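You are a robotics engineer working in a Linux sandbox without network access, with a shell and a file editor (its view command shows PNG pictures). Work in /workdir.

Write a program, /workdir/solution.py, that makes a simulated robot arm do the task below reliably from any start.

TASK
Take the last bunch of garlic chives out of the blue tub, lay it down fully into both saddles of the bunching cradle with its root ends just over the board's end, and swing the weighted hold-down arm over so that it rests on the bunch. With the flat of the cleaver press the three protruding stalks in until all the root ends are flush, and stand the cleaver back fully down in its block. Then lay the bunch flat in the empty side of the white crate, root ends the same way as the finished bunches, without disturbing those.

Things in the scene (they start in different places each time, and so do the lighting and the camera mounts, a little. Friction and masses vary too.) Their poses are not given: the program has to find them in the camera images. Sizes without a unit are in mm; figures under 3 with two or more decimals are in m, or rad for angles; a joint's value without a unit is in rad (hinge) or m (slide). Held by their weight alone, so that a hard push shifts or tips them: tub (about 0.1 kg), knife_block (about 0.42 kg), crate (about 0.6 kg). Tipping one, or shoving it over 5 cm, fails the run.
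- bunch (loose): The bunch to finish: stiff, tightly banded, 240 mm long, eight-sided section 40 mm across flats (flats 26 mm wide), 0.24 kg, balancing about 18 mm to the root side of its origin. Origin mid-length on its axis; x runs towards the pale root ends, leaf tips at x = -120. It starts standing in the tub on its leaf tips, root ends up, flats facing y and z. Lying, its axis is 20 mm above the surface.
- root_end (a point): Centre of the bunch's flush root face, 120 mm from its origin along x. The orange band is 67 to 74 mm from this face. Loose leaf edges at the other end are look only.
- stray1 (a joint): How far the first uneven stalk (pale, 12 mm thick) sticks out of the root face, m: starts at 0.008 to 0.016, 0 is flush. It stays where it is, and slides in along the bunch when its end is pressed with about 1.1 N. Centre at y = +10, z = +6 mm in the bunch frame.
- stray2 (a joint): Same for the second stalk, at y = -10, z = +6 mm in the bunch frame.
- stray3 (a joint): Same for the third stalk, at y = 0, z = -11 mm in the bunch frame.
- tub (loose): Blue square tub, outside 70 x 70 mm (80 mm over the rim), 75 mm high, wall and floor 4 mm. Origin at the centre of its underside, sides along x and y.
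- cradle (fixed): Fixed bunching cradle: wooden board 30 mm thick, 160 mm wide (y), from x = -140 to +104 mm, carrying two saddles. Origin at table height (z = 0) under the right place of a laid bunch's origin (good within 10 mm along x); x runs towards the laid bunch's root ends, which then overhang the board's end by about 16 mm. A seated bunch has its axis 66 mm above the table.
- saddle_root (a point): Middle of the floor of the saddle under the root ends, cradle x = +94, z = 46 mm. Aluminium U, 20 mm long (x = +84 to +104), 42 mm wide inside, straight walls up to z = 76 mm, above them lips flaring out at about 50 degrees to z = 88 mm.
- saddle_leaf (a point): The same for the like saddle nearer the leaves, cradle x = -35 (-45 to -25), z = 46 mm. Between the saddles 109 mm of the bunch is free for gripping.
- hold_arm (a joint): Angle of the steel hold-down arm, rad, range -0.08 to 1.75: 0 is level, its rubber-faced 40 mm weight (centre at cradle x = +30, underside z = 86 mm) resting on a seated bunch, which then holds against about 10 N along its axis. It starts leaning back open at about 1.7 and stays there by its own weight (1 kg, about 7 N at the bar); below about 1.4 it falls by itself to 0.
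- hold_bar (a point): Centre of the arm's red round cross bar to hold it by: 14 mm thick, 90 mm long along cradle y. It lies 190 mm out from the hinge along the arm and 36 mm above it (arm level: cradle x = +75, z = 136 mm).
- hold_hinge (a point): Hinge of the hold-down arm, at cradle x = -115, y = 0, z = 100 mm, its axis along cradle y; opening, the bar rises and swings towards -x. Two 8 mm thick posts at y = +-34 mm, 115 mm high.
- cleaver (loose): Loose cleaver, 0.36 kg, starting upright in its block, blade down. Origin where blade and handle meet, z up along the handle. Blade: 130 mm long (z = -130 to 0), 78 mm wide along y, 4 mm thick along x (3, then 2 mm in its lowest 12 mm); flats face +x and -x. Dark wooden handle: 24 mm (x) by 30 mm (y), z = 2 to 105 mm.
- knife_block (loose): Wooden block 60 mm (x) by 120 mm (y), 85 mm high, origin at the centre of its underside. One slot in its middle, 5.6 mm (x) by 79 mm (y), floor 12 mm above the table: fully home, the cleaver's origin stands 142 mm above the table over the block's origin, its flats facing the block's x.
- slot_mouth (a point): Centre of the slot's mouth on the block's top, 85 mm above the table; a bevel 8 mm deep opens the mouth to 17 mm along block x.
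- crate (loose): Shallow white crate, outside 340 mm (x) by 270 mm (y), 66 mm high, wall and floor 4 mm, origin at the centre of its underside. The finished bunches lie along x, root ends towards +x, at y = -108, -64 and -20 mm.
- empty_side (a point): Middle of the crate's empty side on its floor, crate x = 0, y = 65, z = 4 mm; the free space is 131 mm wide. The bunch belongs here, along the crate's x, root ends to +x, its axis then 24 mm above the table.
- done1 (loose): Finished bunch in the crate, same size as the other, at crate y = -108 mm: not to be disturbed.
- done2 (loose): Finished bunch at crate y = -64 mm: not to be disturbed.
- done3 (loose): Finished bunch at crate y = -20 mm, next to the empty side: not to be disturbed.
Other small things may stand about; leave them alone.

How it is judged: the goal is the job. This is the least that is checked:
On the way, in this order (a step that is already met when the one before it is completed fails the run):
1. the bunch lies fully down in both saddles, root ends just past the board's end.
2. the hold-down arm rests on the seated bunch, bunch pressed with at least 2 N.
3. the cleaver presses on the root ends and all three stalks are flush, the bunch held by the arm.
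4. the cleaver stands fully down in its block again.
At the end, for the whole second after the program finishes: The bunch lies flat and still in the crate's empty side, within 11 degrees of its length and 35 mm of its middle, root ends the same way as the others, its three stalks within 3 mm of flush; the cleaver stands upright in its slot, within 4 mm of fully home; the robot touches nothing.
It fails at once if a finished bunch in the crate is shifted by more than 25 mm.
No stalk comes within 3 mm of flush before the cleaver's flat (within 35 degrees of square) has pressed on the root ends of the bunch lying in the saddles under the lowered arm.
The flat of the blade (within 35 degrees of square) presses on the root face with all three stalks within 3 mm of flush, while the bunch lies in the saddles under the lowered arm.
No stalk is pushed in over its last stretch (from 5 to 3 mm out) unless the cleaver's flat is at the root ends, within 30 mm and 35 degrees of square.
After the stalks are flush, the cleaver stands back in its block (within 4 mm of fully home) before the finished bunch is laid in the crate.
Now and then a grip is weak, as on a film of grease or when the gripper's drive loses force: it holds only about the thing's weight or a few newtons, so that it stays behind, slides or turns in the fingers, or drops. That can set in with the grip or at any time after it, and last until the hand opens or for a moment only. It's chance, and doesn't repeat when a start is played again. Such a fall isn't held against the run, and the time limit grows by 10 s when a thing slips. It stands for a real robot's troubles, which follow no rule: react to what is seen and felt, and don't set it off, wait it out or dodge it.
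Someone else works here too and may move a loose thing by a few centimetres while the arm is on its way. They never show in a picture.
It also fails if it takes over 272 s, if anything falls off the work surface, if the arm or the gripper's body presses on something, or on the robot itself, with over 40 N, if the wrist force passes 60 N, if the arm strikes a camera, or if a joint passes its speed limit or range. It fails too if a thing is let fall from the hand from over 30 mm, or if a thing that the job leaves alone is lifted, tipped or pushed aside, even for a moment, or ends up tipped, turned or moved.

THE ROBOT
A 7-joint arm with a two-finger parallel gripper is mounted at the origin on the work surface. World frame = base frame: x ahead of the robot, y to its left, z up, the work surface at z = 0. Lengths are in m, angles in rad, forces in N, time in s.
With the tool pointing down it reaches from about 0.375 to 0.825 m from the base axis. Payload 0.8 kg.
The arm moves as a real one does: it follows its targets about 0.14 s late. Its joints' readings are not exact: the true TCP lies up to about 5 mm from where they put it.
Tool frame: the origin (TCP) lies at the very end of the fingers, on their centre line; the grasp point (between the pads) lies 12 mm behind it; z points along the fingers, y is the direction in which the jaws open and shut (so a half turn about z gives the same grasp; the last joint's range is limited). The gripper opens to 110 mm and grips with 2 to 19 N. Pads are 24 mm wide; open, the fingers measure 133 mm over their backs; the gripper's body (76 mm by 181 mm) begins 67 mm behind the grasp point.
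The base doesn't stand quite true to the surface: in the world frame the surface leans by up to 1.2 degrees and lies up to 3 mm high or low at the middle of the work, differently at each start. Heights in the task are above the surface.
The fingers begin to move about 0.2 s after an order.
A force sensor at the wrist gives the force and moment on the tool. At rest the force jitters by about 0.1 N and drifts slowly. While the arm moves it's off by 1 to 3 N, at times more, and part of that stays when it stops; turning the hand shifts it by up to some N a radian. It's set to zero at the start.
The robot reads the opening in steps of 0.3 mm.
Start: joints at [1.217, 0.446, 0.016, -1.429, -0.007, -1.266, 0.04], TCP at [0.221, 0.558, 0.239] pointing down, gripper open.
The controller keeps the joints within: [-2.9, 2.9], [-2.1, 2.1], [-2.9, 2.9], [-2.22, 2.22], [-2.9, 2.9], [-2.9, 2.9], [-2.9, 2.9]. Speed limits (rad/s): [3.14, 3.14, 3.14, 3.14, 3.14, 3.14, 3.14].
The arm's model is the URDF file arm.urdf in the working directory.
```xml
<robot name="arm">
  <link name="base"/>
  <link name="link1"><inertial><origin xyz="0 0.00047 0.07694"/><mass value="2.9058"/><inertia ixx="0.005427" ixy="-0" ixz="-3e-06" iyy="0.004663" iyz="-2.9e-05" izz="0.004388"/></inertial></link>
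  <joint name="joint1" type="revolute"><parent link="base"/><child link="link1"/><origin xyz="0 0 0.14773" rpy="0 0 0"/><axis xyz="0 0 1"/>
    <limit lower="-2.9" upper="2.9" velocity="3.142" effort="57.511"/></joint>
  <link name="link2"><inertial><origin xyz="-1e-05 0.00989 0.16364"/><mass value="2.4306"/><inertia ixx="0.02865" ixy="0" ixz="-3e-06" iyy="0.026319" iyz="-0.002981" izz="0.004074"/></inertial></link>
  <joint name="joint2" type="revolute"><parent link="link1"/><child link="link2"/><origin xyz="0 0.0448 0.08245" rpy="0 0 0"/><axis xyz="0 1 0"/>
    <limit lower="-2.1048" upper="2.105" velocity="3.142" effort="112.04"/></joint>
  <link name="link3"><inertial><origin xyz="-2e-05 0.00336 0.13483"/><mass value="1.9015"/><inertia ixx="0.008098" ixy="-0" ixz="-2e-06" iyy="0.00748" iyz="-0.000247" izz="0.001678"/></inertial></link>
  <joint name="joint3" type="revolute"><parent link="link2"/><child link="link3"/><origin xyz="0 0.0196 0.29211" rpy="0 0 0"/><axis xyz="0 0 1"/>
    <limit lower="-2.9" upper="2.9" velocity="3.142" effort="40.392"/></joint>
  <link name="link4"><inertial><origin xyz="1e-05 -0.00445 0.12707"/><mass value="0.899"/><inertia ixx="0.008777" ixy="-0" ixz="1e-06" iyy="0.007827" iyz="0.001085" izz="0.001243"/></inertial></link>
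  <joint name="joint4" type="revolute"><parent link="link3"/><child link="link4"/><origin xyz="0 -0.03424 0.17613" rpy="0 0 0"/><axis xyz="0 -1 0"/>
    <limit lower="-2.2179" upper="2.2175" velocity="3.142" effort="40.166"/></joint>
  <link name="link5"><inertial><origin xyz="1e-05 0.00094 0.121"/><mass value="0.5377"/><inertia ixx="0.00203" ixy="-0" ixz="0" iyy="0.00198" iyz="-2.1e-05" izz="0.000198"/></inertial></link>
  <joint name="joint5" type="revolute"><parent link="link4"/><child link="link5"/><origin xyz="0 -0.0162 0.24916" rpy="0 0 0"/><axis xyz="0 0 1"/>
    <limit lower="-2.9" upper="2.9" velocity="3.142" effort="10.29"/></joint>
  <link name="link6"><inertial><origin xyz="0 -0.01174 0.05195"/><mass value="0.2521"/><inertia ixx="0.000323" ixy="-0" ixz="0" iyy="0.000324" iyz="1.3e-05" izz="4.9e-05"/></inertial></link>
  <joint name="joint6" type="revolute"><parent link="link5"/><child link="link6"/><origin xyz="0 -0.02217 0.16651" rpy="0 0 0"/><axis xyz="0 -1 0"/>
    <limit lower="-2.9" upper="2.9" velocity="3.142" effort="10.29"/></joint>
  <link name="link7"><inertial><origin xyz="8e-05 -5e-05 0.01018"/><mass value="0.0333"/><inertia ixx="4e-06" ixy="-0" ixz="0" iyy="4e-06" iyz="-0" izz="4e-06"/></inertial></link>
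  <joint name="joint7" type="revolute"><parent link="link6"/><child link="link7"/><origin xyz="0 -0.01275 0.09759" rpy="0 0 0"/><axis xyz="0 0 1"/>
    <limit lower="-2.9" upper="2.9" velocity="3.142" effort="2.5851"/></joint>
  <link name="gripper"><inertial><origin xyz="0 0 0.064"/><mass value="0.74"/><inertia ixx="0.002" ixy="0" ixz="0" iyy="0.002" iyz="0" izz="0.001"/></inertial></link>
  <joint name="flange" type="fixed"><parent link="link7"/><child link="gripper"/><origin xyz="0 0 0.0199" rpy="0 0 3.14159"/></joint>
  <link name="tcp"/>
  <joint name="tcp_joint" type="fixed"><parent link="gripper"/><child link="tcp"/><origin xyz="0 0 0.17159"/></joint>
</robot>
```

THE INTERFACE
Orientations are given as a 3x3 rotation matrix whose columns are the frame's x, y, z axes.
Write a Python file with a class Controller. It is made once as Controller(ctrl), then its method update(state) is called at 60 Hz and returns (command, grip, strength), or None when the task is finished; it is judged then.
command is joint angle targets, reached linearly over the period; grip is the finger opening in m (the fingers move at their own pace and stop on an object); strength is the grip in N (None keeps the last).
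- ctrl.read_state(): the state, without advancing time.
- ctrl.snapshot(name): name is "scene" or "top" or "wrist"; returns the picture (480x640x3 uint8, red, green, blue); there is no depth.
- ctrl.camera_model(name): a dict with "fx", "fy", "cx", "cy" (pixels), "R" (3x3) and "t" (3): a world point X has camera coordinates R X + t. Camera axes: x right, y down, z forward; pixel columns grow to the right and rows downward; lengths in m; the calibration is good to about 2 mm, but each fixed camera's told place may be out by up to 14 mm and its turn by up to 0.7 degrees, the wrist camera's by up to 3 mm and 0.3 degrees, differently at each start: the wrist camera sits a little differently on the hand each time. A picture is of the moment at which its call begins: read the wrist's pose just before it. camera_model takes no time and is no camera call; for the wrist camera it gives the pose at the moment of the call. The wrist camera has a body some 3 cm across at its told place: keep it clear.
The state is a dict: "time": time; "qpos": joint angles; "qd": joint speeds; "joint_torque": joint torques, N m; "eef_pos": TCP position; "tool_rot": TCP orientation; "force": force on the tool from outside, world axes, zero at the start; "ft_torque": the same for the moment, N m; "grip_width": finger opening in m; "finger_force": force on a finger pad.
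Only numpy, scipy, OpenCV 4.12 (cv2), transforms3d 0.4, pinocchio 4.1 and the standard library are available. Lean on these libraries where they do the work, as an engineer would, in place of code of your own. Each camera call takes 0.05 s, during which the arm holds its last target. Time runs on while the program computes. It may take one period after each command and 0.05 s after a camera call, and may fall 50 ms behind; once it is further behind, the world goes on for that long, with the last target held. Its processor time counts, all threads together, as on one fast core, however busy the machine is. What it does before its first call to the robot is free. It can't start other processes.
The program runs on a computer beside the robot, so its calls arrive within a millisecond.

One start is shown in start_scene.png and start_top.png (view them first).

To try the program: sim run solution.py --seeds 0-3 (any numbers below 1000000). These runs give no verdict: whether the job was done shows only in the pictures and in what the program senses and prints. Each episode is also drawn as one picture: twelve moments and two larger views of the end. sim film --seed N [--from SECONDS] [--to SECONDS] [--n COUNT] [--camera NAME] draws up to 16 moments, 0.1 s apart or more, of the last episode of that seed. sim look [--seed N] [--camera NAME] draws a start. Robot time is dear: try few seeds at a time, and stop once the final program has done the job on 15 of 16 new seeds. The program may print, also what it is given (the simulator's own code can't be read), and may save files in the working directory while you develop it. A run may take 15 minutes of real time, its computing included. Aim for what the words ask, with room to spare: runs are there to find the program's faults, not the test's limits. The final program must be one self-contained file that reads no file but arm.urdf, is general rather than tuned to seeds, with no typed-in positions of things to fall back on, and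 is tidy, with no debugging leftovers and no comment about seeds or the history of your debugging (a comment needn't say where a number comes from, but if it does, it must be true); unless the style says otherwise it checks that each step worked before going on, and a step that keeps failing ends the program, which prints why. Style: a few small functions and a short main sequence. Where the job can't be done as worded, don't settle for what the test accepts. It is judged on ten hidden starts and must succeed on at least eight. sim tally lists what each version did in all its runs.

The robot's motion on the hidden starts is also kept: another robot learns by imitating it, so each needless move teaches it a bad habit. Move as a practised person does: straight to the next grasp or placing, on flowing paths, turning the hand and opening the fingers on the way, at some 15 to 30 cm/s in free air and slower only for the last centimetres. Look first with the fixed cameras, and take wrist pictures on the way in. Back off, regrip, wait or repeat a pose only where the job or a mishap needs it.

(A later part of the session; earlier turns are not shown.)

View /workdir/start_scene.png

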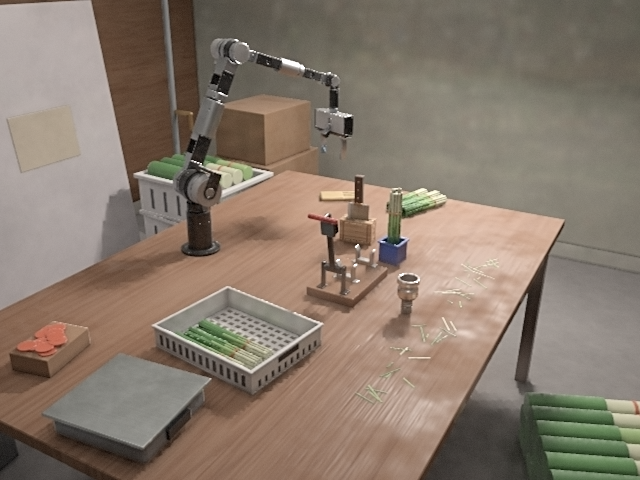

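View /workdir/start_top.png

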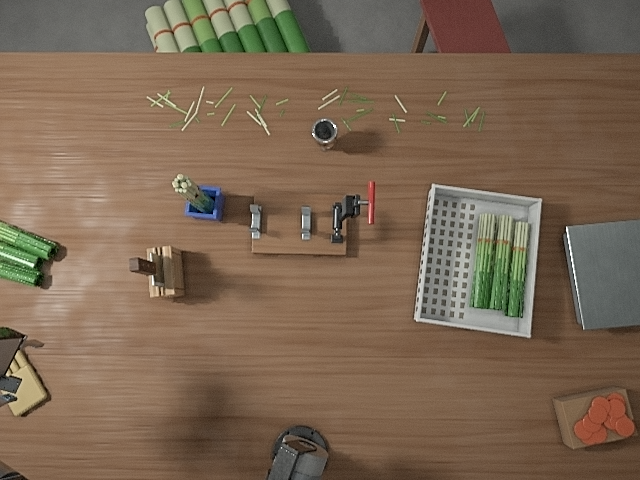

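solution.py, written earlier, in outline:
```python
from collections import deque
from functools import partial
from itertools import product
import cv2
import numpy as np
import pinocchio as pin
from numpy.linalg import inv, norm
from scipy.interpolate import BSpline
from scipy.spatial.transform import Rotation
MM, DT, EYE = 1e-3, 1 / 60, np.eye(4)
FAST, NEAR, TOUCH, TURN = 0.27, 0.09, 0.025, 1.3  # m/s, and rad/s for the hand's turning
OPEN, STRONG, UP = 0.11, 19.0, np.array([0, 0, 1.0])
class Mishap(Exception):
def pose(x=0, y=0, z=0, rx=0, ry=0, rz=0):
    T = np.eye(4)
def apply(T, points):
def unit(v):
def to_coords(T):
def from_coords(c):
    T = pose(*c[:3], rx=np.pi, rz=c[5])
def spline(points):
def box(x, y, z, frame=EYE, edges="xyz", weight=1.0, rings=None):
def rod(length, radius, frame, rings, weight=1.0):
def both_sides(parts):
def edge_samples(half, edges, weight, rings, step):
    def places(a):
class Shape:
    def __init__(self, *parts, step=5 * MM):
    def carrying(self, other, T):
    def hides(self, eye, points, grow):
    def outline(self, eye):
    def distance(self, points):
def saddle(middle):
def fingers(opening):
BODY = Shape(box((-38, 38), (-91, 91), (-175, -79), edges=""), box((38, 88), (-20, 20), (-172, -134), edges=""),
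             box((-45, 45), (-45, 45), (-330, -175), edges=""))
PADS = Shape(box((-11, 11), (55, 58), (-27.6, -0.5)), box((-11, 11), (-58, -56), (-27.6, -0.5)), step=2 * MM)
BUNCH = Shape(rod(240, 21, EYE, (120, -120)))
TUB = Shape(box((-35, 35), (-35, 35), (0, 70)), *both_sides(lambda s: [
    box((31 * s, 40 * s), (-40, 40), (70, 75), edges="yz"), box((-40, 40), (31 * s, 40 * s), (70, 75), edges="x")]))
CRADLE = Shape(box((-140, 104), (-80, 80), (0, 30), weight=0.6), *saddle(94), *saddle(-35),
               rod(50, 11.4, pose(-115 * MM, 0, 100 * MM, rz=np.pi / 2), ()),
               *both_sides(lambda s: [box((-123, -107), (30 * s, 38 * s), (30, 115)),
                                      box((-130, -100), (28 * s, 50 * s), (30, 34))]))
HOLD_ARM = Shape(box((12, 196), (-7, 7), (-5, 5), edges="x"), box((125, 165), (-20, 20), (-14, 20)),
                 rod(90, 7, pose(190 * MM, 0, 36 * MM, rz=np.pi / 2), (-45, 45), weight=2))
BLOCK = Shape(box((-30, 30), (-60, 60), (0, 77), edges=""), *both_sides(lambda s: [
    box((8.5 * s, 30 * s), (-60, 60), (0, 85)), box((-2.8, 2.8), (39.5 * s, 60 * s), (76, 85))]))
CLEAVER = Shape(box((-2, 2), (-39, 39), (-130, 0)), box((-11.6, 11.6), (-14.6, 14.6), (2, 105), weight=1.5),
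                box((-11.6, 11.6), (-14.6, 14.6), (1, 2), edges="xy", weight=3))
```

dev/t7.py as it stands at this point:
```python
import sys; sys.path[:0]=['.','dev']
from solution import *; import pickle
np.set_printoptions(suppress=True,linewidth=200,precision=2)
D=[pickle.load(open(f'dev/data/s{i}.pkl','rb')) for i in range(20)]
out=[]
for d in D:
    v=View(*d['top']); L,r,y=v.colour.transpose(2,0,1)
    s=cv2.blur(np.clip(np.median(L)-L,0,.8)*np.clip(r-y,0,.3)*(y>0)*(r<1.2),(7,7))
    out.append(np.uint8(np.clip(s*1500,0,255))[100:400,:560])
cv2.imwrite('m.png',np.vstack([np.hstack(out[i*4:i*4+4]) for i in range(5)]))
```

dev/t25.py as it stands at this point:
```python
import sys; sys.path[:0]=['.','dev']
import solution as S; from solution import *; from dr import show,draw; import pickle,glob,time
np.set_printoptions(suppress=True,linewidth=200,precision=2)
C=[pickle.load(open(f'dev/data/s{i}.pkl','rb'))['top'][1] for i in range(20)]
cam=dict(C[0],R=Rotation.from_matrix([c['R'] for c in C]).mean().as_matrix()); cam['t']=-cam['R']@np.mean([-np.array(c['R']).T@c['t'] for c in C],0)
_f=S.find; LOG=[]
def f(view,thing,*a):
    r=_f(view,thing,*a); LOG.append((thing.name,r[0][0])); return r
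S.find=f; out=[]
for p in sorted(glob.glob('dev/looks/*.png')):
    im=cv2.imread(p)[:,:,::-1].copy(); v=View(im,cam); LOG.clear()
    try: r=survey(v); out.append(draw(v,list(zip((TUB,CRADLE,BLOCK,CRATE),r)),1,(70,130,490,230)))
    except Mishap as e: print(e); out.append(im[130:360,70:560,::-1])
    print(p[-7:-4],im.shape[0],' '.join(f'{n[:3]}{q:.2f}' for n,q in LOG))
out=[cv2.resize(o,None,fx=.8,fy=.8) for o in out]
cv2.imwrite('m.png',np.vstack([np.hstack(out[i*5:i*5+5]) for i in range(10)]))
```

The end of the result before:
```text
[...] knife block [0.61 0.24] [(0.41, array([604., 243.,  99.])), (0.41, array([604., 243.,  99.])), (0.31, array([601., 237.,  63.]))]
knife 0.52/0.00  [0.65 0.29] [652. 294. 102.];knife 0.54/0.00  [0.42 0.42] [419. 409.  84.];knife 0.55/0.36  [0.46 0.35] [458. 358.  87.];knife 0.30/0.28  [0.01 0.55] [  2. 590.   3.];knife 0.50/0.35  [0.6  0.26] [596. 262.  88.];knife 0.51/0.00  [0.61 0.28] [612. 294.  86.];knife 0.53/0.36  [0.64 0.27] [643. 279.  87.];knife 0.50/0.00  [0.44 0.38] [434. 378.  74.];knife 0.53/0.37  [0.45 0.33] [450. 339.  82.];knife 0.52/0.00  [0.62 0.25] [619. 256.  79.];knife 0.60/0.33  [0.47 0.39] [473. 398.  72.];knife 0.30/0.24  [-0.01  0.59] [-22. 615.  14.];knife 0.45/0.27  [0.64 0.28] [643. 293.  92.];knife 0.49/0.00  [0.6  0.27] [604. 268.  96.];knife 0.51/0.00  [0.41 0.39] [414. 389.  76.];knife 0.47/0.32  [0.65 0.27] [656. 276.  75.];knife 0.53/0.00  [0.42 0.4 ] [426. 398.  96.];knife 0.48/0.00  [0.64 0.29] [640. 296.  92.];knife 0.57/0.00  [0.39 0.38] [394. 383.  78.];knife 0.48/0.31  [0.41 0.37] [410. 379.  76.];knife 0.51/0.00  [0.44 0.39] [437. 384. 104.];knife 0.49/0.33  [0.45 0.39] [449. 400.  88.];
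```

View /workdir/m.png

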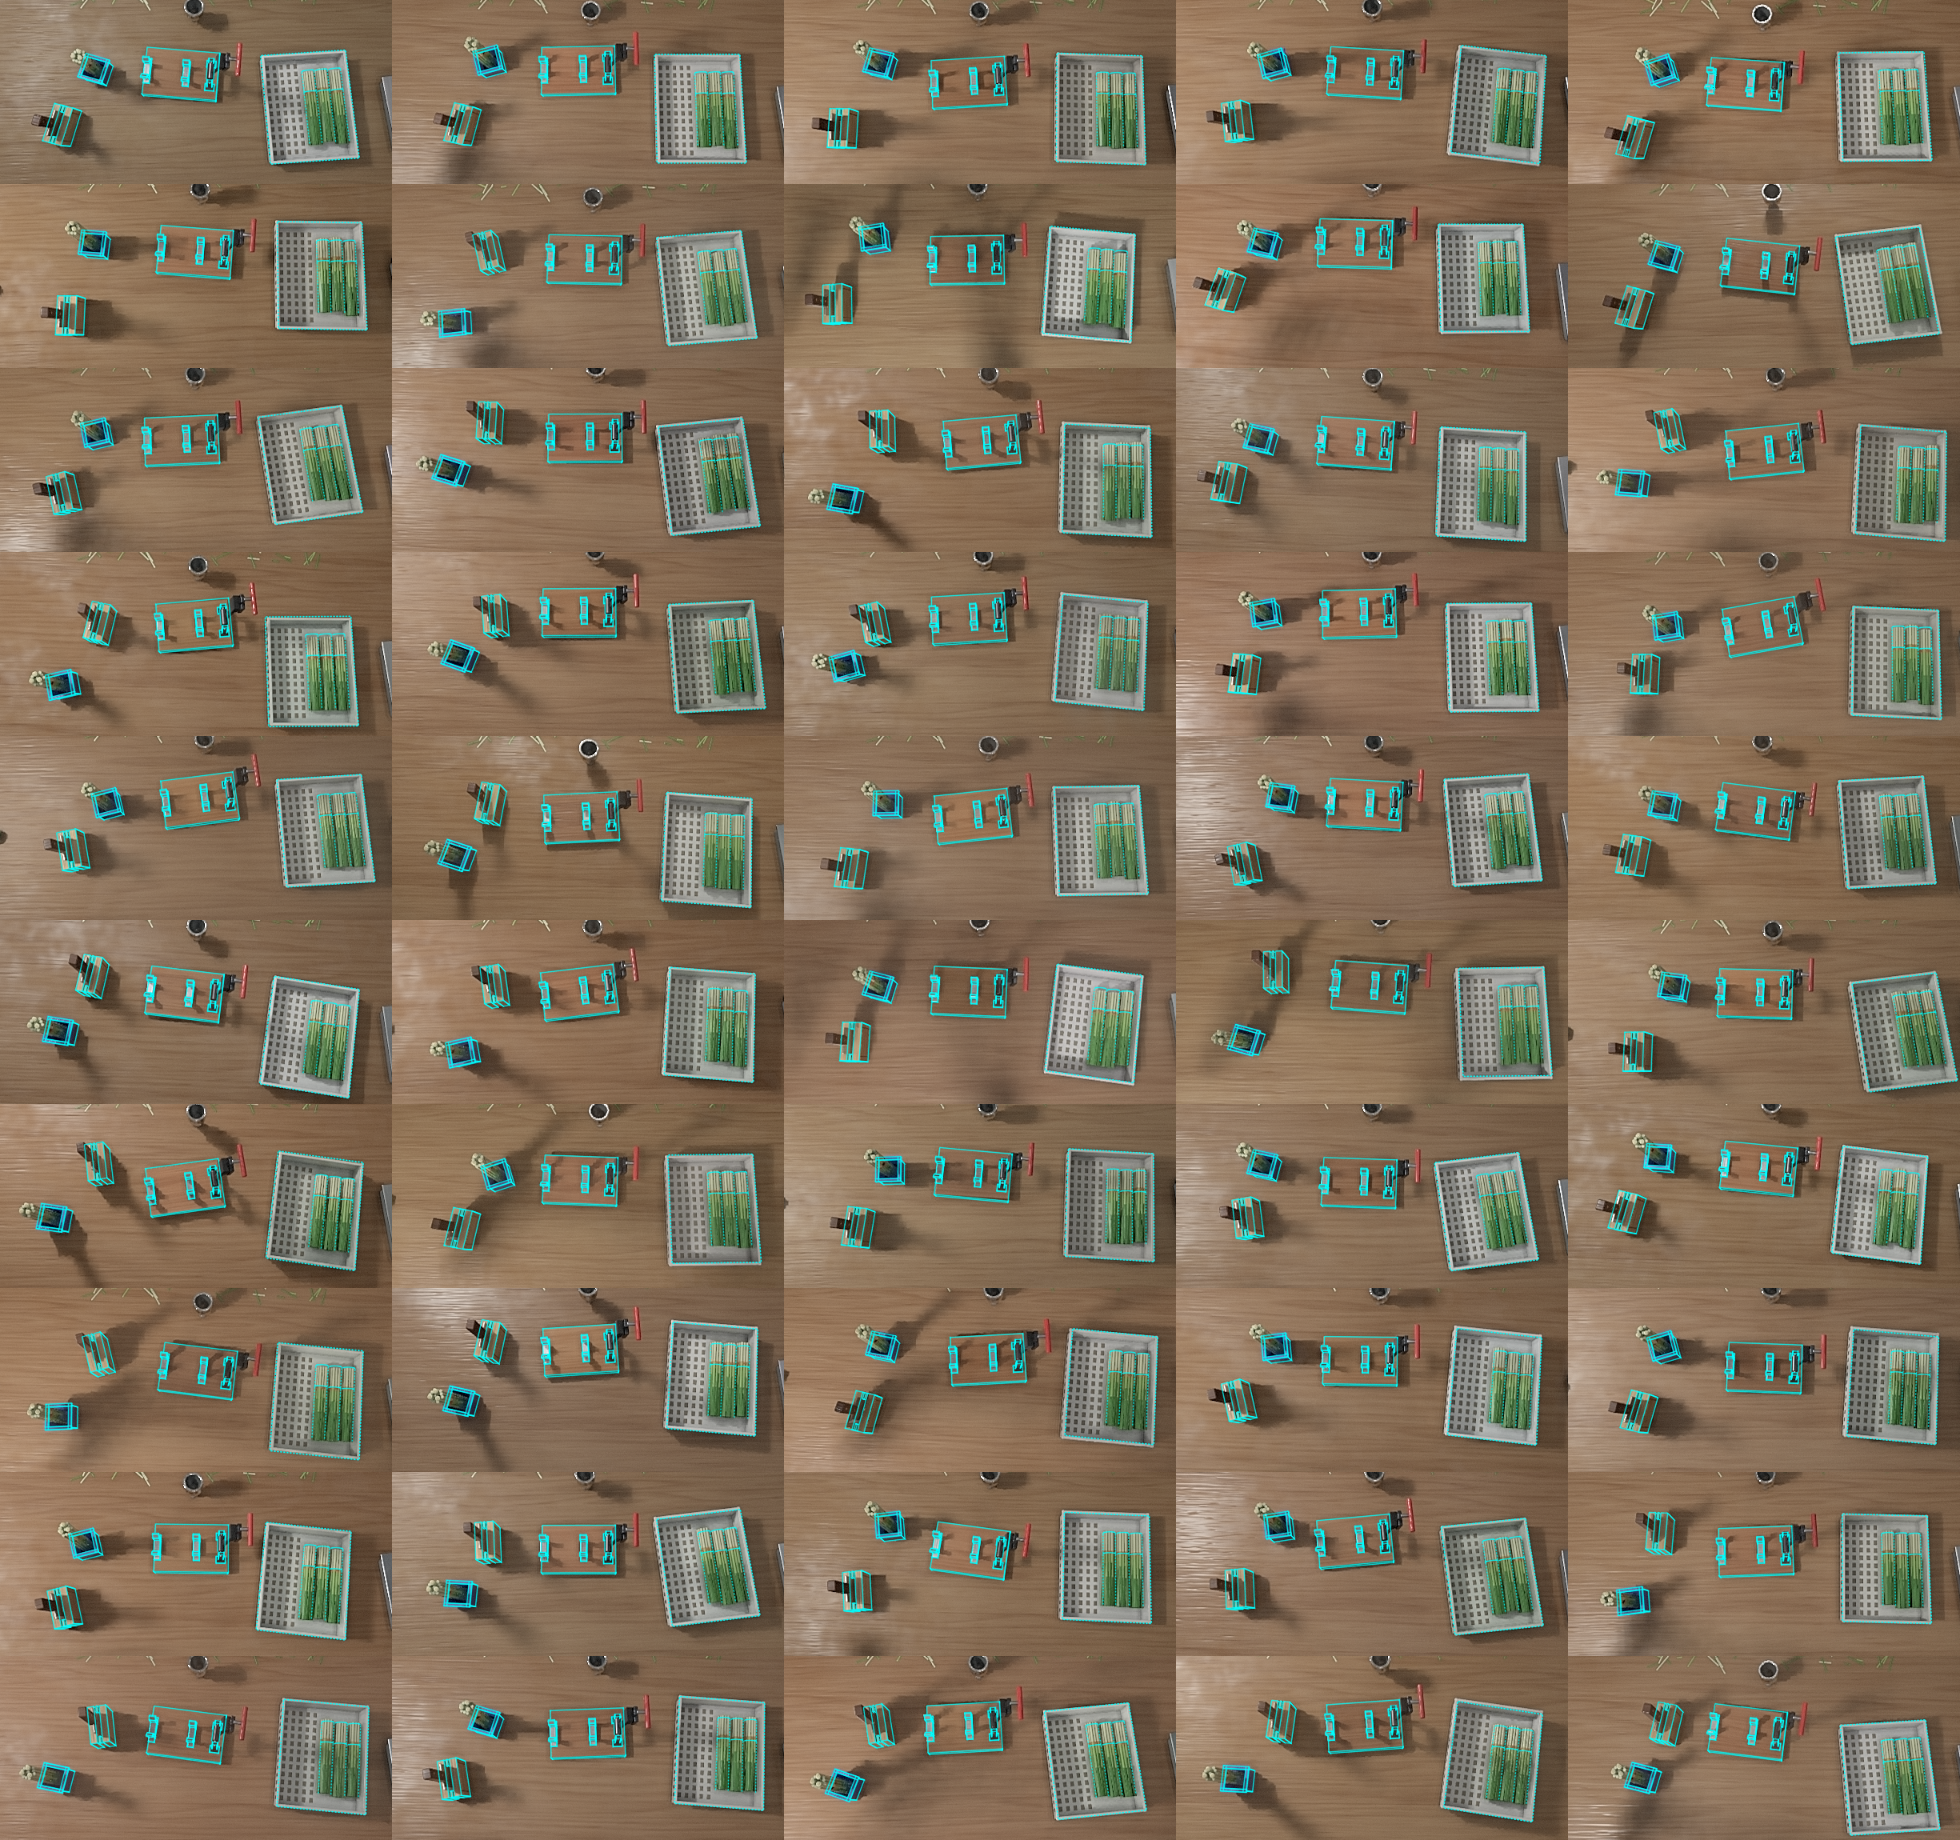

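```bash
cd /workdir && cat > dev/t26.py <<'EOF'
import sys; sys.path[:0]=['.','dev']
import solution as S; from solution import *; import pickle,glob
np.set_printoptions(suppress=True,linewidth=200,precision=2)
C=[pickle.load(open(f'dev/data/s{i}.pkl','rb'))['top'][1] for i in range(20)]
cam=dict(C[0],R=Rotation.from_matrix([c['R'] for c in C]).mean().as_matrix()); cam['t']=-cam['R']@np.mean([-np.array(c['R']).T@c['t'] for c in C],0)
A=[]
for p in sorted(glob.glob('dev/looks/*.png')):
    v=View(cv2.imread(p)[:,:,::-1].copy(),cam); T=survey(v)[3]
    def col(P):
        px=v.project(apply(T,np.array(P)*MM)).round().astype(int); return np.median(v.colour[px[:,1],px[:,0],1:],0)
    t=Thing('c',CRATE); t.put(Frame(),T,CRATE_LOOSE); q,_=fit_colours(v,t,CRATE_LOOSE[0])
    A.append([int(p[-7:-4]),q,*col([(x,y,0) for x in(-210,210) for y in range(-120,120,20)]),*col([(x,y,4) for x in(-150,150) for y in range(-100,100,20)]),*col([(x,y,44) for x in(70,90,105) for y in(-108,-64,-20)]),*col([(x,y,44) for x in(-90,-40,0,30) for y in(-108,-64,-20)])])
A=np.array(A); print('seed q | table r y | crate r y | pale r y | green r y'); print(A[np.argsort(A[:,2])][[0,1,2,3,4,24,-3,-2,-1]]); print(A.min(0)); print(A.max(0))
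EOF
python3 dev/t26.py
```

```text
seed q | table r y | crate r y | pale r y | green r y
[[217.     0.92   0.44   0.45   0.02   0.05  -0.02   0.26  -0.51   0.35]
 [200.     0.94   0.44   0.48  -0.02   0.01  -0.06   0.22  -0.72   0.46]
 [232.     0.94   0.45   0.48   0.02   0.05  -0.08   0.24  -0.74   0.46]
 [213.     0.94   0.46   0.45  -0.01   0.04  -0.06   0.23  -0.67   0.45]
 [222.     0.93   0.46   0.43   0.01   0.05  -0.04   0.26  -0.67   0.44]
 [242.     0.93   0.52   0.52   0.     0.04  -0.04   0.27  -0.83   0.54]
 [208.     0.93   0.58   0.53  -0.04   0.    -0.08   0.23  -0.79   0.48]
 [226.     0.92   0.59   0.55  -0.05   0.05  -0.07   0.27  -0.76   0.5 ]
 [230.     0.91   0.61   0.59  -0.06   0.07  -0.03   0.24  -0.72   0.48]]
[200.     0.81   0.44   0.43  -0.11   0.    -0.08   0.22  -0.86   0.35]
[249.     0.95   0.61   0.59   0.06   0.11  -0.02   0.3   -0.51   0.58]
```

```bash
cd /workdir && wc -l solution.py && cat solution.py | sed -n 1,620p
```

```bash
cd /workdir && sed -n 620,1300p solution.py
```

```text
1240 solution.py
"""Finish a bunch of garlic chives: tub, cradle, hold-down arm, cleaver, crate.

Things are found in the top picture, then tracked by fitting simple models to wrist pictures
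taken on the way. Every motion is a generator that yields one command a period.
The main sequence is Controller.main.
"""
from collections import deque
from functools import partial
from itertools import product

import cv2
import numpy as np
import pinocchio as pin
from numpy.linalg import inv, norm
from scipy.interpolate import BSpline
from scipy.spatial.transform import Rotation

cv2.setNumThreads(1)
MM, DT, EYE = 1e-3, 1 / 60, np.eye(4)
FAST, NEAR, TOUCH, TURN = 0.27, 0.09, 0.025, 1.3  # m/s, and rad/s for the hand's turning
OPEN, STRONG, UP = 0.11, 19.0, np.array([0, 0, 1.0])


class Mishap(Exception):
    """A step did not work."""


# ---------------------------------------------------------------- geometry

def pose(x=0, y=0, z=0, rx=0, ry=0, rz=0):
    T = np.eye(4)
    T[:3, :3], T[:3, 3] = pin.rpy.rpyToMatrix(float(rx), float(ry), float(rz)), (x, y, z)
    return T


def apply(T, points):
    return points @ T[:3, :3].T + T[:3, 3]


def unit(v):
    return v / (norm(v, axis=-1, keepdims=True) + 1e-12)


def to_coords(T):
    """Hand pose as position, lean from straight down (2) and yaw; these interpolate well."""
    lean = pin.log3(pin.Quaternion.FromTwoVectors(np.array([0, 0, -1.0]), T[:3, 2].copy()).matrix())
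    x = pin.exp3(-lean) @ T[:3, 0]
    radial = np.arctan2(T[1, 3], T[0, 3])
    return np.r_[T[:3, 3], lean[:2], radial + (np.arctan2(x[1], x[0]) - radial + np.pi) % (2 * np.pi) - np.pi]


def from_coords(c):
    T = pose(*c[:3], rx=np.pi, rz=c[5])
    T[:3, :3] = pin.exp3(np.r_[c[3:5], 0]) @ T[:3, :3]
    return T


def spline(points):
    k = min(2, len(points) - 1)
    return BSpline(np.r_[[0] * k, np.linspace(0, 1, len(points) - k + 1), [1] * k], np.array(points), k)


# ---------------------------------------------------------------- models (sizes in mm)

def box(x, y, z, frame=EYE, edges="xyz", weight=1.0, rings=None):
    """A part of a shape; `edges` names the directions of its visible edges."""
    lo, hi = np.sort(np.array([x, y, z], float).T * MM, axis=0)
    return frame @ pose(*(lo + hi) / 2), (hi - lo) / 2, edges, weight, rings


def rod(length, radius, frame, rings, weight=1.0):
    """A round part along the frame's x, with visible rings at some places."""
    return box((-length / 2, length / 2), (-radius, radius), (-radius, radius), frame, "", weight, rings)


def both_sides(parts):
    return [*parts(1), *parts(-1)]


def edge_samples(half, edges, weight, rings, step):
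    """Rows of: point, edge direction, way it faces (zero: any), distance to a rod's outline, weight."""
    def places(a):
        count = max(1, int(2 * half[a] / step + 0.5))
        return half[a] * ((2 * np.arange(count) + 1) / count - 1)
    for a in map("xyz".index, edges):
        for t, i, j in product(places(a), (-1, 1), (-1, 1)):
            point = np.roll((t, i * half[a - 2], j * half[a - 1]), a)
            yield *point, *EYE[a, :3], 0, 0, 0, 0, weight * min(1, 2 * half[a] / step)
    if rings is not None:
        for t, side in product(places(0), (-1, 1)):
            yield t, 0, 0, 1, 0, 0, 0, 0, 0, side * half[1], weight
        for x, a in product(np.array(rings) * MM, np.arange(0, 2 * np.pi, step / 2 / half[1])):
            c, s = np.cos(a), np.sin(a)
            yield x, c * half[1], s * half[1], 0, -s, c, np.sign(x), c, s, 0, weight


class Shape:
    """Boxes and rods, with points sampled along their edges."""

    def __init__(self, *parts, step=5 * MM):
        self.into = np.array([inv(part[0]) for part in parts]).reshape(-1, 4, 4)
        self.half = np.array([part[1] for part in parts]).reshape(-1, 3)
        rows = np.array([[*apply(frame, np.array(row[:3])), *frame[:3, :3] @ row[3:6], *frame[:3, :3] @ row[6:9],
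                          *row[9:], index if rest[-1] is not None else -1]
                         for index, (frame, *rest) in enumerate(parts)
                         for row in edge_samples(*rest, step)]).reshape(-1, 12)
        self.points, self.along, self.facing = rows[:, :3], rows[:, 3:6], rows[:, 6:9]
        self.radius, self.weight, self.rod = rows[:, 9], rows[:, 10], rows[:, 11].astype(int)

    def carrying(self, other, T):
        """This shape joined with another that stands at T."""
        both, turn = Shape(), T[:3, :3].T
        added = dict(into=other.into @ inv(T), half=other.half, points=apply(T, other.points),
                     along=other.along @ turn, facing=other.facing @ turn, radius=other.radius,
                     weight=other.weight, rod=other.rod + len(self.half) * (other.rod >= 0))
        for field, values in added.items():
            setattr(both, field, np.concatenate([getattr(self, field), values]))
        return both

    def hides(self, eye, points, grow):
        """Per box and point: is the box in the line of sight?"""
        start = (self.into @ np.r_[eye, 1])[:, :3, None]
        ray = self.into[:, :3, :3] @ (points - eye).T + 1e-12
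        half = self.half[:, :, None] + grow
        a, b = (-half - start) / ray, (half - start) / ray
        near, far = np.minimum(a, b).max(1), np.maximum(a, b).min(1)
        return (near < far) & (near < 1) & (far > 0)

    def outline(self, eye):
        """The edge points seen from `eye`, their directions and weights."""
        points = self.points + self.radius[:, None] * unit(np.cross(self.along, self.points - eye))
        hidden, on_rod = self.hides(eye, points, -0.3 * MM), self.rod >= 0
        hidden[self.rod[on_rod], on_rod] = False
        seen = ~hidden.any(0) & ((self.facing * (eye - points)).sum(1) >= 0)
        return points[seen], self.along[seen], self.weight[seen]

    def distance(self, points):
        """From each point to the nearest box."""
        local = self.into[:, :3, :3] @ points.T + self.into[:, :3, 3:]
        return np.sqrt((np.maximum(abs(local) - self.half[:, :, None], 0) ** 2).sum(1).min(0))


def saddle(middle):
    x = (middle - 10, middle + 10)
    return [box(x, (-21, 21), (30, 46)), box(x, (-42, 42), (30, 33))] + both_sides(lambda s: [
        box(x, (21 * s, 28.4 * s), (30, 76)),
        box(x, (0, 5 * s), (0, 15.7), pose(0, 21 * MM * s, 76 * MM, rx=-0.7 * s))])


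def fingers(opening):
    y = opening / 2 / MM
    return Shape(*both_sides(lambda s: [box((-12, 12), (y * s, (y + 11) * s), (-45, 0), edges=""),
                                        box((-13, 13), ((y + 2) * s, (y + 18) * s), (-79, -45), edges=""),
                                        box((-13, 13), (y * s, 91 * s), (-90, -77), edges="")]))


BODY = Shape(box((-38, 38), (-91, 91), (-175, -79), edges=""), box((38, 88), (-20, 20), (-172, -134), edges=""),
             box((-45, 45), (-45, 45), (-330, -175), edges=""))
PADS = Shape(box((-11, 11), (55, 58), (-27.6, -0.5)), box((-11, 11), (-58, -56), (-27.6, -0.5)), step=2 * MM)
BUNCH = Shape(rod(240, 21, EYE, (120, -120)))
TUB = Shape(box((-35, 35), (-35, 35), (0, 70)), *both_sides(lambda s: [
    box((31 * s, 40 * s), (-40, 40), (70, 75), edges="yz"), box((-40, 40), (31 * s, 40 * s), (70, 75), edges="x")]))
CRADLE = Shape(box((-140, 104), (-80, 80), (0, 30), weight=0.6), *saddle(94), *saddle(-35),
               rod(50, 11.4, pose(-115 * MM, 0, 100 * MM, rz=np.pi / 2), ()),
               *both_sides(lambda s: [box((-123, -107), (30 * s, 38 * s), (30, 115)),
                                      box((-130, -100), (28 * s, 50 * s), (30, 34))]))
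HOLD_ARM = Shape(box((12, 196), (-7, 7), (-5, 5), edges="x"), box((125, 165), (-20, 20), (-14, 20)),
                 rod(90, 7, pose(190 * MM, 0, 36 * MM, rz=np.pi / 2), (-45, 45), weight=2))
BLOCK = Shape(box((-30, 30), (-60, 60), (0, 77), edges=""), *both_sides(lambda s: [
    box((8.5 * s, 30 * s), (-60, 60), (0, 85)), box((-2.8, 2.8), (39.5 * s, 60 * s), (76, 85))]))
CLEAVER = Shape(box((-2, 2), (-39, 39), (-130, 0)), box((-11.6, 11.6), (-14.6, 14.6), (2, 105), weight=1.5),
                box((-11.6, 11.6), (-14.6, 14.6), (1, 2), edges="xy", weight=3))
WALLS = Shape(*both_sides(lambda s: [box((166 * s, 170 * s), (-135, 135), (0, 66), edges=""),
                                     box((-170, 170), (131 * s, 135 * s), (0, 66), edges=""),
                                     box((172.9 * s, 173 * s), (-138, 138), (65, 66), edges="y"),
                                     box((-173, 173), (137.9 * s, 138 * s), (65, 66), edges="x")]), step=10 * MM)
CRATE = WALLS.carrying(Shape(*[rod(240, 19.5, pose(0, y * MM, 24 * MM), (120, 50), 0.5) for y in (-108, -64, -20)],
                             step=10 * MM), EYE)

IN_TUB, IN_CRADLE = pose(z=124 * MM, ry=-np.pi / 2), pose(z=66 * MM)
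IN_BLOCK, IN_CRATE = pose(z=142 * MM), pose(y=65 * MM, z=24 * MM)
HINGE, BAR, ARM_OPEN = pose(-115 * MM, 0, 100 * MM), np.array([190, 0, 36]) * MM, 1.75
PINCH = pose(z=-13 * MM)  # the middle of the pads, in the tool frame


def play(*rows):
    """How far a thing may be off in the plane it slides in (x, y, z in mm; rx, ry, rz): as a rule, and at worst."""
    return np.array(rows) * (MM, MM, MM, 1, 1, 1)


LOOSE = play((20, 20, 4, 0.007, 0.007, 0.1), (54, 54, 0, 0, 0, 0.25))
FIXED = play((3, 3, 4, 0.01, 0.01, 0.01), (6, 6, 0, 0, 0, 0))
HINGED = play((0.5, 0.5, 1, 0.003, 0.003, 0.03), (0, 0, 0, 0, 0, 0.06))
SLOTTED = play((0.5, 0.5, 3, 0.008, 0.015, 0.01), (0, 0, 0, 0, 0, 0))
FALLEN = play((10, 10, 15, 0.2, 0.15, 0.1), (24, 24, 0, 0, 0, 0.27))
HELD = play((1.5, 6, 0.3, 0.01, 0.01, 0.04), (2, 40, 0, 0, 0, 0.25))
CRATE_LOOSE = play((18, 18, 2, 0.004, 0.004, 0.06), (32, 32, 2, 0.004, 0.004, 0.12))
BUNCH_STANDING = play((5, 5, 1, 0.005, 0.005, 0.001), (6, 6, 3, 0.15, 0.15, 0.001))
BUNCH_SEATED = play((10, 0.5, 1, 0.001, 0.005, 0.005), (25, 0.5, 1, 0.001, 0.005, 0.005))
BUNCH_LYING = play((10, 10, 2, 0.001, 0.005, 0.1), (22, 22, 30, 0.001, 0.25, 0.2))
BUNCH_HELD = play((10, 0.7, 0.3, 0.005, 0.005, 0.004), (25, 4, 0.3, 0.005, 0.005, 0.25))


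class Frame:
    def __init__(self, T=EYE):
        self.pose = T


class Thing:
    """Something that rests on a base (a Frame or a Thing), free to slide and turn in a plane."""

    def __init__(self, name, shape):
        self.name, self.shape, self.base, self.lost = name, shape, None, False

    def put(self, base, local, play, plane=None):
        """Take it to be at `local` on the base; pictures then give its shift from there, in the plane's frame."""
        plane = pose(*local[:3, 3]) if plane is None else plane
        self.base, self.plane, self.model, self.play = base, plane, inv(plane) @ local, play
        self.shift, self.quality, self.seen = np.zeros(6), 0, False

    def local(self, shift=None):
        return self.plane @ pose(*(self.shift if shift is None else shift)) @ self.model

    @property
    def pose(self):
        return self.base.pose @ self.local()


# ---------------------------------------------------------------- seeing

LOG = np.log(np.arange(256, dtype=np.float32) + 12)
PALE, GREEN, BAND, NO_STALKS, WOOD, GREY = range(6)
OPPONENT = np.float32([[0.33, 0.34, 0.33], [2.5, -2.5, 0], [0.75, 0.75, -1.5]])


class View:
    """A picture with its camera, in log brightness and two log colour ratios."""

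    def __init__(self, image, camera, correction=EYE):
        self.image = image
        self.focal, self.centre = np.array([camera["fx"], camera["fy"]]), np.array([camera["cx"], camera["cy"]])
        self.into = pin.SE3(np.array(camera["R"]), np.array(camera["t"])).homogeneous @ correction
        self.eye = inv(self.into)[:3, 3]
        self.colour = cv2.GaussianBlur(cv2.transform(cv2.LUT(image, LOG), OPPONENT), (0, 0), 0.9)
        self.blockers, self.maps = None, {}

    def colour_maps(self):
        """Where the picture shows each of the kinds of colour."""
        _, red, yellow = cv2.split(self.colour)
        pale = np.float32((red < 0.22) & (yellow - red > 0.15) & (yellow > 0.08))
        green, band = np.float32((red < -0.25) & (yellow > -0.15)), np.float32((red > 0.9) & (yellow > 0.45))
        stalks, wood = np.maximum(pale, green), np.float32(red > 0.25)
        return [stalks - 0.5 * green, 0.5 * (stalks + green), band, 1 - stalks, wood, 1 - np.maximum(stalks, wood)]

    def project(self, points):
        q = apply(self.into, points)
        return q[..., :2] / np.maximum(q[..., 2:], MM) * self.focal + self.centre

    def lift(self, pixel, height):
        ray = np.r_[(np.array(pixel) - self.centre) / self.focal, 1] @ self.into[:3, :3]
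        return self.eye + ray * (height - self.eye[2]) / ray[2]

    def normals(self, T, points, along):
        """Unit normals in the picture of edges at pose T, and how long the edges look (0 to 1)."""
        world = apply(T, points)
        tangent = self.project(apply(T, points + along * MM)) - self.project(world)
        length = norm(tangent, axis=1) * apply(self.into, world)[:, 2] / (self.focal[0] * MM)
        return unit(tangent)[:, ::-1] * (1, -1), np.minimum(1, 1.5 * length)

    def edges(self, shape, T):
        """The shape's visible edge points at pose T, their directions and their weights."""
        points, along, weight = shape.outline(apply(inv(T), self.eye))
        world = apply(T, points)
        pixels = self.project(world)
        seen = ((pixels > 4) & (pixels < (635, 464))).all(1)
        if self.blockers:
            seen[seen] = ~self.blockers.hides(self.eye, world[seen], 1.5 * MM).any(0)
        return points[seen], along[seen], weight[seen] * self.normals(T, points[seen], along[seen])[1]

    def contrast(self, pixels, normals, offsets):
        """The colour step across each edge point, at some offsets along its normal."""
        n = np.float32(normals[:, None])
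        at, side = np.float32(pixels[:, None] + n * offsets[:, None]), n[..., ::-1] * np.float32((1.5, -1.5))
        step = sum(i * cv2.remap(self.colour, at + i * n + j * side, None, cv2.INTER_LINEAR,
                                 borderMode=cv2.BORDER_REPLICATE) for i, j in product((-1, 1), repeat=2))
        return norm(step, axis=2) / 2

    def edge_maps(self, scale):
        """Edge strength for eight directions, in a picture `scale` times smaller."""
        if scale not in self.maps:
            small = cv2.resize(self.colour, None, fx=1 / scale, fy=1 / scale, interpolation=cv2.INTER_AREA)
            gx, gy = cv2.Sobel(small, -1, 1, 0, scale=0.25), cv2.Sobel(small, -1, 0, 1, scale=0.25)
            cos, sin = (cv2.transform(g, np.ones((1, 3))) for g in (gx * gx - gy * gy, 2 * gx * gy))
            maps = [cv2.sqrt(np.maximum(0, cv2.addWeighted(cos, np.cos(a), sin, np.sin(a), 0)))
                    for a in np.arange(8) * np.pi / 4]
            self.maps[scale] = np.array([cv2.GaussianBlur(g / (g + 0.2), (3, 3), 0) for g in maps])
        return self.maps[scale]


def search(view, thing, shape, scale):
    """Best edge score, and its shift, on a grid over the thing's play in its plane."""
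    maps, plane, best = view.edge_maps(scale), thing.base.pose @ thing.plane, (0, thing.shift)
< truncated lines 304-342 >
...    score = peak / (peak + 0.25) * np.exp(-0.5 * (offsets[1:-1] / reach) ** 2) * (peak >= before) * (peak > after)
        where = offsets[1:-1] + (before - after) / np.minimum(before - 2 * peak + after, -1e-9) * reach / 12
        error, score = where[np.arange(len(c)), score.argmax(1)], score.max(1)
        slope = np.c_[normals * view.focal, -(normals * (pixels - view.centre)).sum(1)]
        slope = slope / apply(view.into @ T, points)[:, 2:] @ (view.into @ plane)[:3, :3]
        J, step = np.c_[slope, np.cross(apply(inv(plane) @ T, points) - shift[:3], slope)], np.zeros(6)
        for _ in range(3):
            w = 0.25 * weight * score / (1 + (2 * (error - J @ step) / reach) ** 2)
            step = np.linalg.solve(J.T @ (J * w[:, None]) + prior, J.T @ (w * error) + prior @ (expected - shift))
        turned = pin.rpy.matrixToRpy(pin.exp3(step[3:]) @ pose(*shift)[:3, :3])
        shift = np.r_[shift[:3] + step[:3], turned]
    return weight @ score / weight.sum(), shift


def stalk_colour(x):
    return PALE if x > 50 else GREEN


# Spots of known colour: x, y, z (mm), kind, weight. The bunch's are laid out with z towards the camera.
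SPOTS = {
    BUNCH: np.array(
        [(x, s * y, z, kind, 1) for x in range(-112, 120, 12) if abs(x - 50) > 7 for s in (-1, 1)
         for y, z, kind in ((9, 17, stalk_colour(x)), (17 if x > 50 else 18.5, 0, stalk_colour(x)),
                            (26 if x > 50 else 27, 0, NO_STALKS))]
        + [(49.5, y, np.sqrt(400 - y * y), BAND, 3) for y in range(-16, 17, 4)]
        + [(x, y, 0, NO_STALKS, 1) for x in (-135, 142) for y in (-12, 0, 12)]),
    CRATE: np.array(
        [(x, y, 38, stalk_colour(x), 1) for x in range(-100, 110, 26) for y in (-108, -64, -31, -20, -9)]
        + [(x, y, 14, NO_STALKS, 1) for x in range(-100, 110, 26) for y in (9, 22, 45, 85)]
        + [(x, y, 30, NO_STALKS, 1) for x in (-135, 135) for y in (-108, -64, -20)]
        + [(x, s * y, 67, kind, 1) for x in range(-160, 161, 40) for s in (-1, 1)
           for y, kind in ((134, GREY), (143, WOOD), (160, WOOD))]
        + [(s * x, y, 67, kind, 1) for y in range(-120, 121, 40) for s in (-1, 1)
           for x, kind in ((169, GREY), (178, WOOD), (195, WOOD))])}


def fit_colours(view, thing, play):
    """Fit a thing to its colours by sampling ever nearer to the best poses: the quality and the shift."""
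    plane, expected, spots = thing.base.pose @ thing.plane, thing.shift * (1, 1, 0, 0, 0, 1), SPOTS[thing.shape]
    blur = max(0.7, 0.7 * MM * view.focal[0] / norm(thing.pose[:3, 3] - view.eye))
    maps = np.array([cv2.GaussianBlur(cv2.pyrDown(m), (0, 0), blur) for m in view.colour_maps()])
    shift, spread, random = thing.shift, np.diag(play ** 2) * 2, np.random.default_rng(0)
    for _ in range(9):
        trials = np.vstack([shift, random.multivariate_normal(shift, spread, 200, method="cholesky")])
        turns = plane[:3, :3] @ Rotation.from_euler("xyz", trials[:, 3:]).as_matrix()
        middle, axis, side = (turns @ thing.model[:3, i] for i in (3, 0, 1))
        middle = middle + apply(plane, trials[:, :3])
        if thing.shape is BUNCH:
            side = unit(np.cross(view.eye - middle, axis))
        points = middle[:, None] + spots[:, :3] * MM @ np.stack([axis, side, np.cross(axis, side)], 1)
        pixels = view.project(points)
        seen = ((pixels[0] > 0) & (pixels[0] < (639, 460))).all(1)
        if view.blockers:
            seen &= ~view.blockers.hides(view.eye, points[0], 0).any(0)
        if thing.shape is CRATE:  # its own walls hide some floor, and lie behind some spots beside the rim
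            eye, ends = apply(inv(thing.base.pose @ thing.local(shift)), view.eye), spots[:, :3] * MM
            seen &= ~WALLS.hides(eye, ends + (ends - eye) * (spots[:, 3:4] == WOOD), 0).any(0)
        if seen.sum() < (25 if thing.shape is BUNCH else 50):
            return 0, shift
        col, row = np.clip(pixels[:, seen] / 2 + 0.5, 0, (319, 230)).astype(int).transpose(2, 0, 1)
        match = maps[spots[seen, 3].astype(int), row, col] @ spots[seen, 4] / spots[seen, 4].sum()
        best = trials[np.argsort(0.003 * (((trials - expected) / play) ** 2).sum(1) - match)[:20]]
        shift, spread = best.mean(0), 0.3 * spread + np.cov(best.T)
    return match[0], shift


def blobs(view, score, height):
    """Centres, at the given height, of the patches of positive score within reach, strongest first."""
    _, labels, _, centres = cv2.connectedComponentsWithStats(np.uint8(score > 0))
    strength = np.bincount(labels.ravel(), np.maximum(score, 0).ravel())
    found = [view.lift(centres[i], height) for i in np.argsort(-strength)[:60] if strength[i] > 0]
    return [p for p in found if 0.3 < norm(p[:2]) < 0.8]


def find(view, thing, base, planes, attitudes, play, scale=1):
    """Fits of a thing tried in each attitude on each plane, best first: (quality, pose on the base)."""
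    trials = []
    for plane, attitude in product(planes, attitudes):
        thing.put(base, plane @ attitude, play, plane)
        fit = fit_colours(view, thing, play[1]) if thing.shape is BUNCH else search(view, thing, thing.shape, scale)
        trials.append((*fit, plane, attitude))
    fits = []
    for quality, shift, thing.plane, thing.model in sorted(trials, key=lambda trial: -trial[0])[:6]:
        if thing.shape is not BUNCH:
            quality, shift = refine(view, thing, thing.shape, shift)
        fits.append((quality, thing.local(shift)))
    return sorted(fits, key=lambda fit: -fit[0])


def planes_at(spots, turn, step):
    return [pose(*spot[:2], rz=yaw) for spot in spots for yaw in np.arange(0, turn - 0.01, step)]


def handle_spots(view):
    """Places of small, dark, reddish patches, at the height of the standing cleaver's handle."""
    light, red, yellow = cv2.split(view.colour)
    dark = np.clip(np.median(light[::8, ::8]) - light, 0, 1)
    brown = dark * np.clip(3 * red, 0, 1) * np.clip(1 + 8 * (red - yellow), 0.2, 2)
    return blobs(view, cv2.blur(brown, (7, 7)) - cv2.blur(brown, (28, 28)) - 0.2, 0.19)


def blade_spots(view, scale):
    """Places of wide grey patches that are not the hand."""
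    grey = cv2.blur(np.float32(abs(view.colour[..., 1:]).max(2) < 0.2), (9 * scale, 9 * scale))
    spots = blobs(view, grey - 0.9, 0.015)
    return [p for p in spots if not (view.blockers and view.blockers.hides(view.eye, p[None], 0).any())]


def survey(view):
    """Poses of the tub, cradle, block and crate from the top picture."""
    def locate(name, shape, spots, mark, reach, turn):
        wide = play((20, 20, 0.5, 0.001, 0.001, 0.1), (reach, reach, 0, 0, 0, np.pi / 12))
        best = 0.33, None
        for spot in spots[:8]:
            if best[0] < 0.4:
                planes = planes_at([spot], turn, np.pi / 6)
                fit = find(view, Thing(name, shape), Frame(), planes, [pose(-mark[0], -mark[1])], wide)[0]
                best = fit if fit[0] > best[0] else best
        if best[1] is None:
            raise Mishap(f"the {name} is not in the top picture")
        return best[1]

    _, red, yellow = cv2.split(view.colour)
    opened = HINGE @ pose(ry=-ARM_OPEN)
    bar = apply(opened, BAR)
    tub = locate("tub", TUB.carrying(BUNCH, IN_TUB), blobs(view, -0.25 - yellow, 0.05)[:1], (0, 0), 25, np.pi / 2)
    cradle = locate("cradle", CRADLE.carrying(HOLD_ARM, opened),
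                    blobs(view, red - 1.6 * abs(yellow) - 0.2, bar[2]), bar, 8, 2 * np.pi)
    crate = locate("crate", CRATE, blobs(view, -0.3 - red, 0.04)[:1], (-0.035, -0.064), 15, 2 * np.pi)
    taken = (tub, 0.12), (cradle, 0.17), (cradle @ opened, 0.17), (crate, 0.24)
    spots = [p for p in handle_spots(view) if all(norm(p[:2] - T[:2, 3]) > gap for T, gap in taken)]
    block = locate("knife block", BLOCK.carrying(CLEAVER, IN_BLOCK), spots, (0, 0), 35, np.pi)
    return tub, cradle, block @ pose(rz=np.pi * (block[:3, 0] @ cradle[:3, 0] < 0)), crate


def track(view, thing, things, hand):
    """Fit one thing, with whatever it carries, to a picture. Yields to spread the work.

    The bunch and the crate, whose stalks and holes show many alike edges, are fitted by colour; the rest by edges.
    A fit near the last pose is kept unless one from a wide search is clearly better.
    """
    shape, view.blockers = thing.shape, hand
    for other in things:
        if other.base is thing and not other.lost and thing.shape not in SPOTS:
            shape = shape.carrying(other.shape, other.local())
        elif other is not thing and not other.lost:
            view.blockers = view.blockers.carrying(other.shape, other.pose)
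    if thing.shape in SPOTS:
        near, good, margin = fit_colours(view, thing, thing.play[0]), 0.6 if thing.shape is BUNCH else 0.88, 0.05
        yield
        wide = fit_colours(view, thing, thing.play[1]) if near[0] < max(0.84, good) else near
    else:
        if len(view.edges(shape, thing.pose)[0]) < 70:
            return
        near, good, margin = refine(view, thing, shape, thing.shift), 0.3, 0.1
        yield
        guess, wide = search(view, thing, shape, 3)[1], near
        if norm(apply(thing.local(guess) - thing.local(near[1]), shape.points[::20]), axis=1).max() > 4 * MM:
            yield
            wide = refine(view, thing, shape, guess)
    thing.quality, shift = wide if wide[0] > max(near[0] + margin, good + 0.05) else near
    if thing.quality > good:
        thing.shift, thing.seen = shift, True


# ---------------------------------------------------------------- moving

SHOULDER, WRIST = np.array([0, 0, 0.23]), np.array([0, 0, -0.289])  # in the base and in the tool frame
SENSOR = 0.19  # from the TCP back to the force sensor
SMOOTH = np.convolve(np.ones(11), np.ones(11)) / 121


class Robot:
    """Follows hand poses through a smoothing filter, feels forces and watches things on the way."""

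    def __init__(self, ctrl, things):
        self.model = pin.buildModelFromUrdf("arm.urdf")
        self.data, self.tcp = self.model.createData(), self.model.getFrameId("tcp")
        self.ctrl, self.things, self.state = ctrl, things, ctrl.read_state()
        self.q, self.trail = np.array(self.state["qpos"]), deque(maxlen=len(SMOOTH))
        self.pace, self.ahead = 1, 0  # slowing for fast joints; periods to run ahead around a picture
        self.wrenches, self.zero = deque([np.zeros(6)], 12), np.zeros(6)
        self.opening, self.strength = OPEN, STRONG
        self.held, self.width = None, 0
        self.taken_at = None  # the hand pose at the grasp, for as long as the thing can simply be put back
        self.hand, self.mount = Frame(self.pose), EYE  # the hand at the last picture; its camera's error
        self.halt()
        self.watch()

    @property
    def pose(self):
        return pin.SE3(np.array(self.state["tool_rot"]), np.array(self.state["eef_pos"])).homogeneous

    @property
    def wrench(self):
        return np.mean(list(self.wrenches)[-3:], axis=0) - self.zero

    def pushed(self, direction):
        return self.wrench[:3] @ direction

    def tare(self):
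        self.zero = np.mean(self.wrenches, axis=0)

    def solve(self, T, q):
        """Joint angles for a hand pose, near q, with the elbow drawn upright and the joints off their limits."""
        limit = self.model.upperPositionLimit - 0.04
        for _ in range(3):
            J = pin.computeFrameJacobian(self.model, self.data, q, self.tcp, pin.LOCAL_WORLD_ALIGNED)
            pin.framesForwardKinematics(self.model, self.data, q)
            now = self.data.oMf[self.tcp]
            error = np.r_[T[:3, 3] - now.translation, pin.log3(T[:3, :3] @ now.rotation.T)]
            drift = -0.01 * q * (np.arange(7) == 2) - 0.015 * (q - np.clip(q, 0.7 - limit, limit - 0.7))
            step = drift + J.T @ np.linalg.solve(J @ J.T + 1e-4 * np.eye(6), error - J @ drift)
            q = np.clip(q + step / max(1, abs(step).max() / 0.3), -limit, limit)
        return q

    def strain(self, T):
        """How near the joints come to their limits, and the elbow to being straight, at a hand pose."""
        q = self.q
        for c in np.linspace(self.target, to_coords(T), 10):
            q = self.solve(from_coords(c), q)
        room = np.r_[self.model.upperPositionLimit - abs(q), -q[3] / 2]
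        return (np.maximum(0, 1 - room / 0.5) ** 2).sum()

    def crowding(self, opening):
        """A function that tells how badly the hand, with what it holds, comes near things at some poses."""
        shape = BODY.carrying(fingers(opening), EYE)
        if self.held:
            shape = shape.carrying(self.held.shape, self.held.local())
        others = [t for t in self.things if t is not self.held and not t.lost]
        points = np.vstack([apply(t.pose, t.shape.points[::3]) for t in others])

        def at(T):
            local = (points - T[:3, 3]) @ T[:3, :3]
            near = local[(abs(local + (0, 0, 0.08)) < (0.2, 0.14, 0.29)).all(1)]
            return max(0, 0.05 / (shape.distance(near).min(initial=1) + 0.01) - 1)
        return lambda poses: sum(map(at, poses))

    def tick(self):
        self.trail.append(self.target)
        step = self.solve(from_coords(SMOOTH @ self.trail + np.r_[self.give, 0, 0, 0]), self.q) - self.q
        self.q = self.q + step / max(1, abs(step).max() / (2.3 * DT))
        self.pace += 0.2 * (np.clip(2.4 - abs(step).max() / DT, 0.3, 1) - self.pace)
        if self.ahead:
            self.ahead -= 1
        else:
            yield self.q, self.opening, self.strength
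            self.wrenches.append(np.r_[self.state["force"], self.state["ft_torque"]])
        next(self.watcher, None)
        if self.held:
            self.check_grip()

    def grip_is_poor(self):
        slid = norm(self.held.shift[:2]) if self.held.base is self.hand else 0
        return self.state["finger_force"] < 0.85 * self.strength or slid > 12 * MM

    def check_grip(self):
        """Raise if the thing is gone, or if the grip is poor while the thing can still be put back."""
        thing = self.held
        if self.state["grip_width"] < self.width - 8 * MM:
            self.held, self.taken_at, thing.lost = None, None, True
            raise Mishap(f"the {thing.name} slipped out of the fingers")
        if self.taken_at is not None:
            away = self.pose[:3, 3] - self.taken_at[:3, 3]
            if norm(away[:2]) > 27 * MM or away[2] > 62 * MM:
                self.taken_at = None
            elif self.grip_is_poor():
                raise Mishap(f"the grip on the {thing.name} is weak")

    def wait(self, seconds, until=lambda: False):
        for _ in range(round(seconds / DT)):
            if not until():
                yield from self.tick()

    def halt(self):
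        """Stop where the hand is."""
        self.target, self.give = to_coords(self.pose), np.zeros(3)
        self.trail.extend([self.target] * len(SMOOTH))

    def follow(self, points, speed, until=lambda: False, soft=lambda: (), ease=None, linger=0, hard=26):
```

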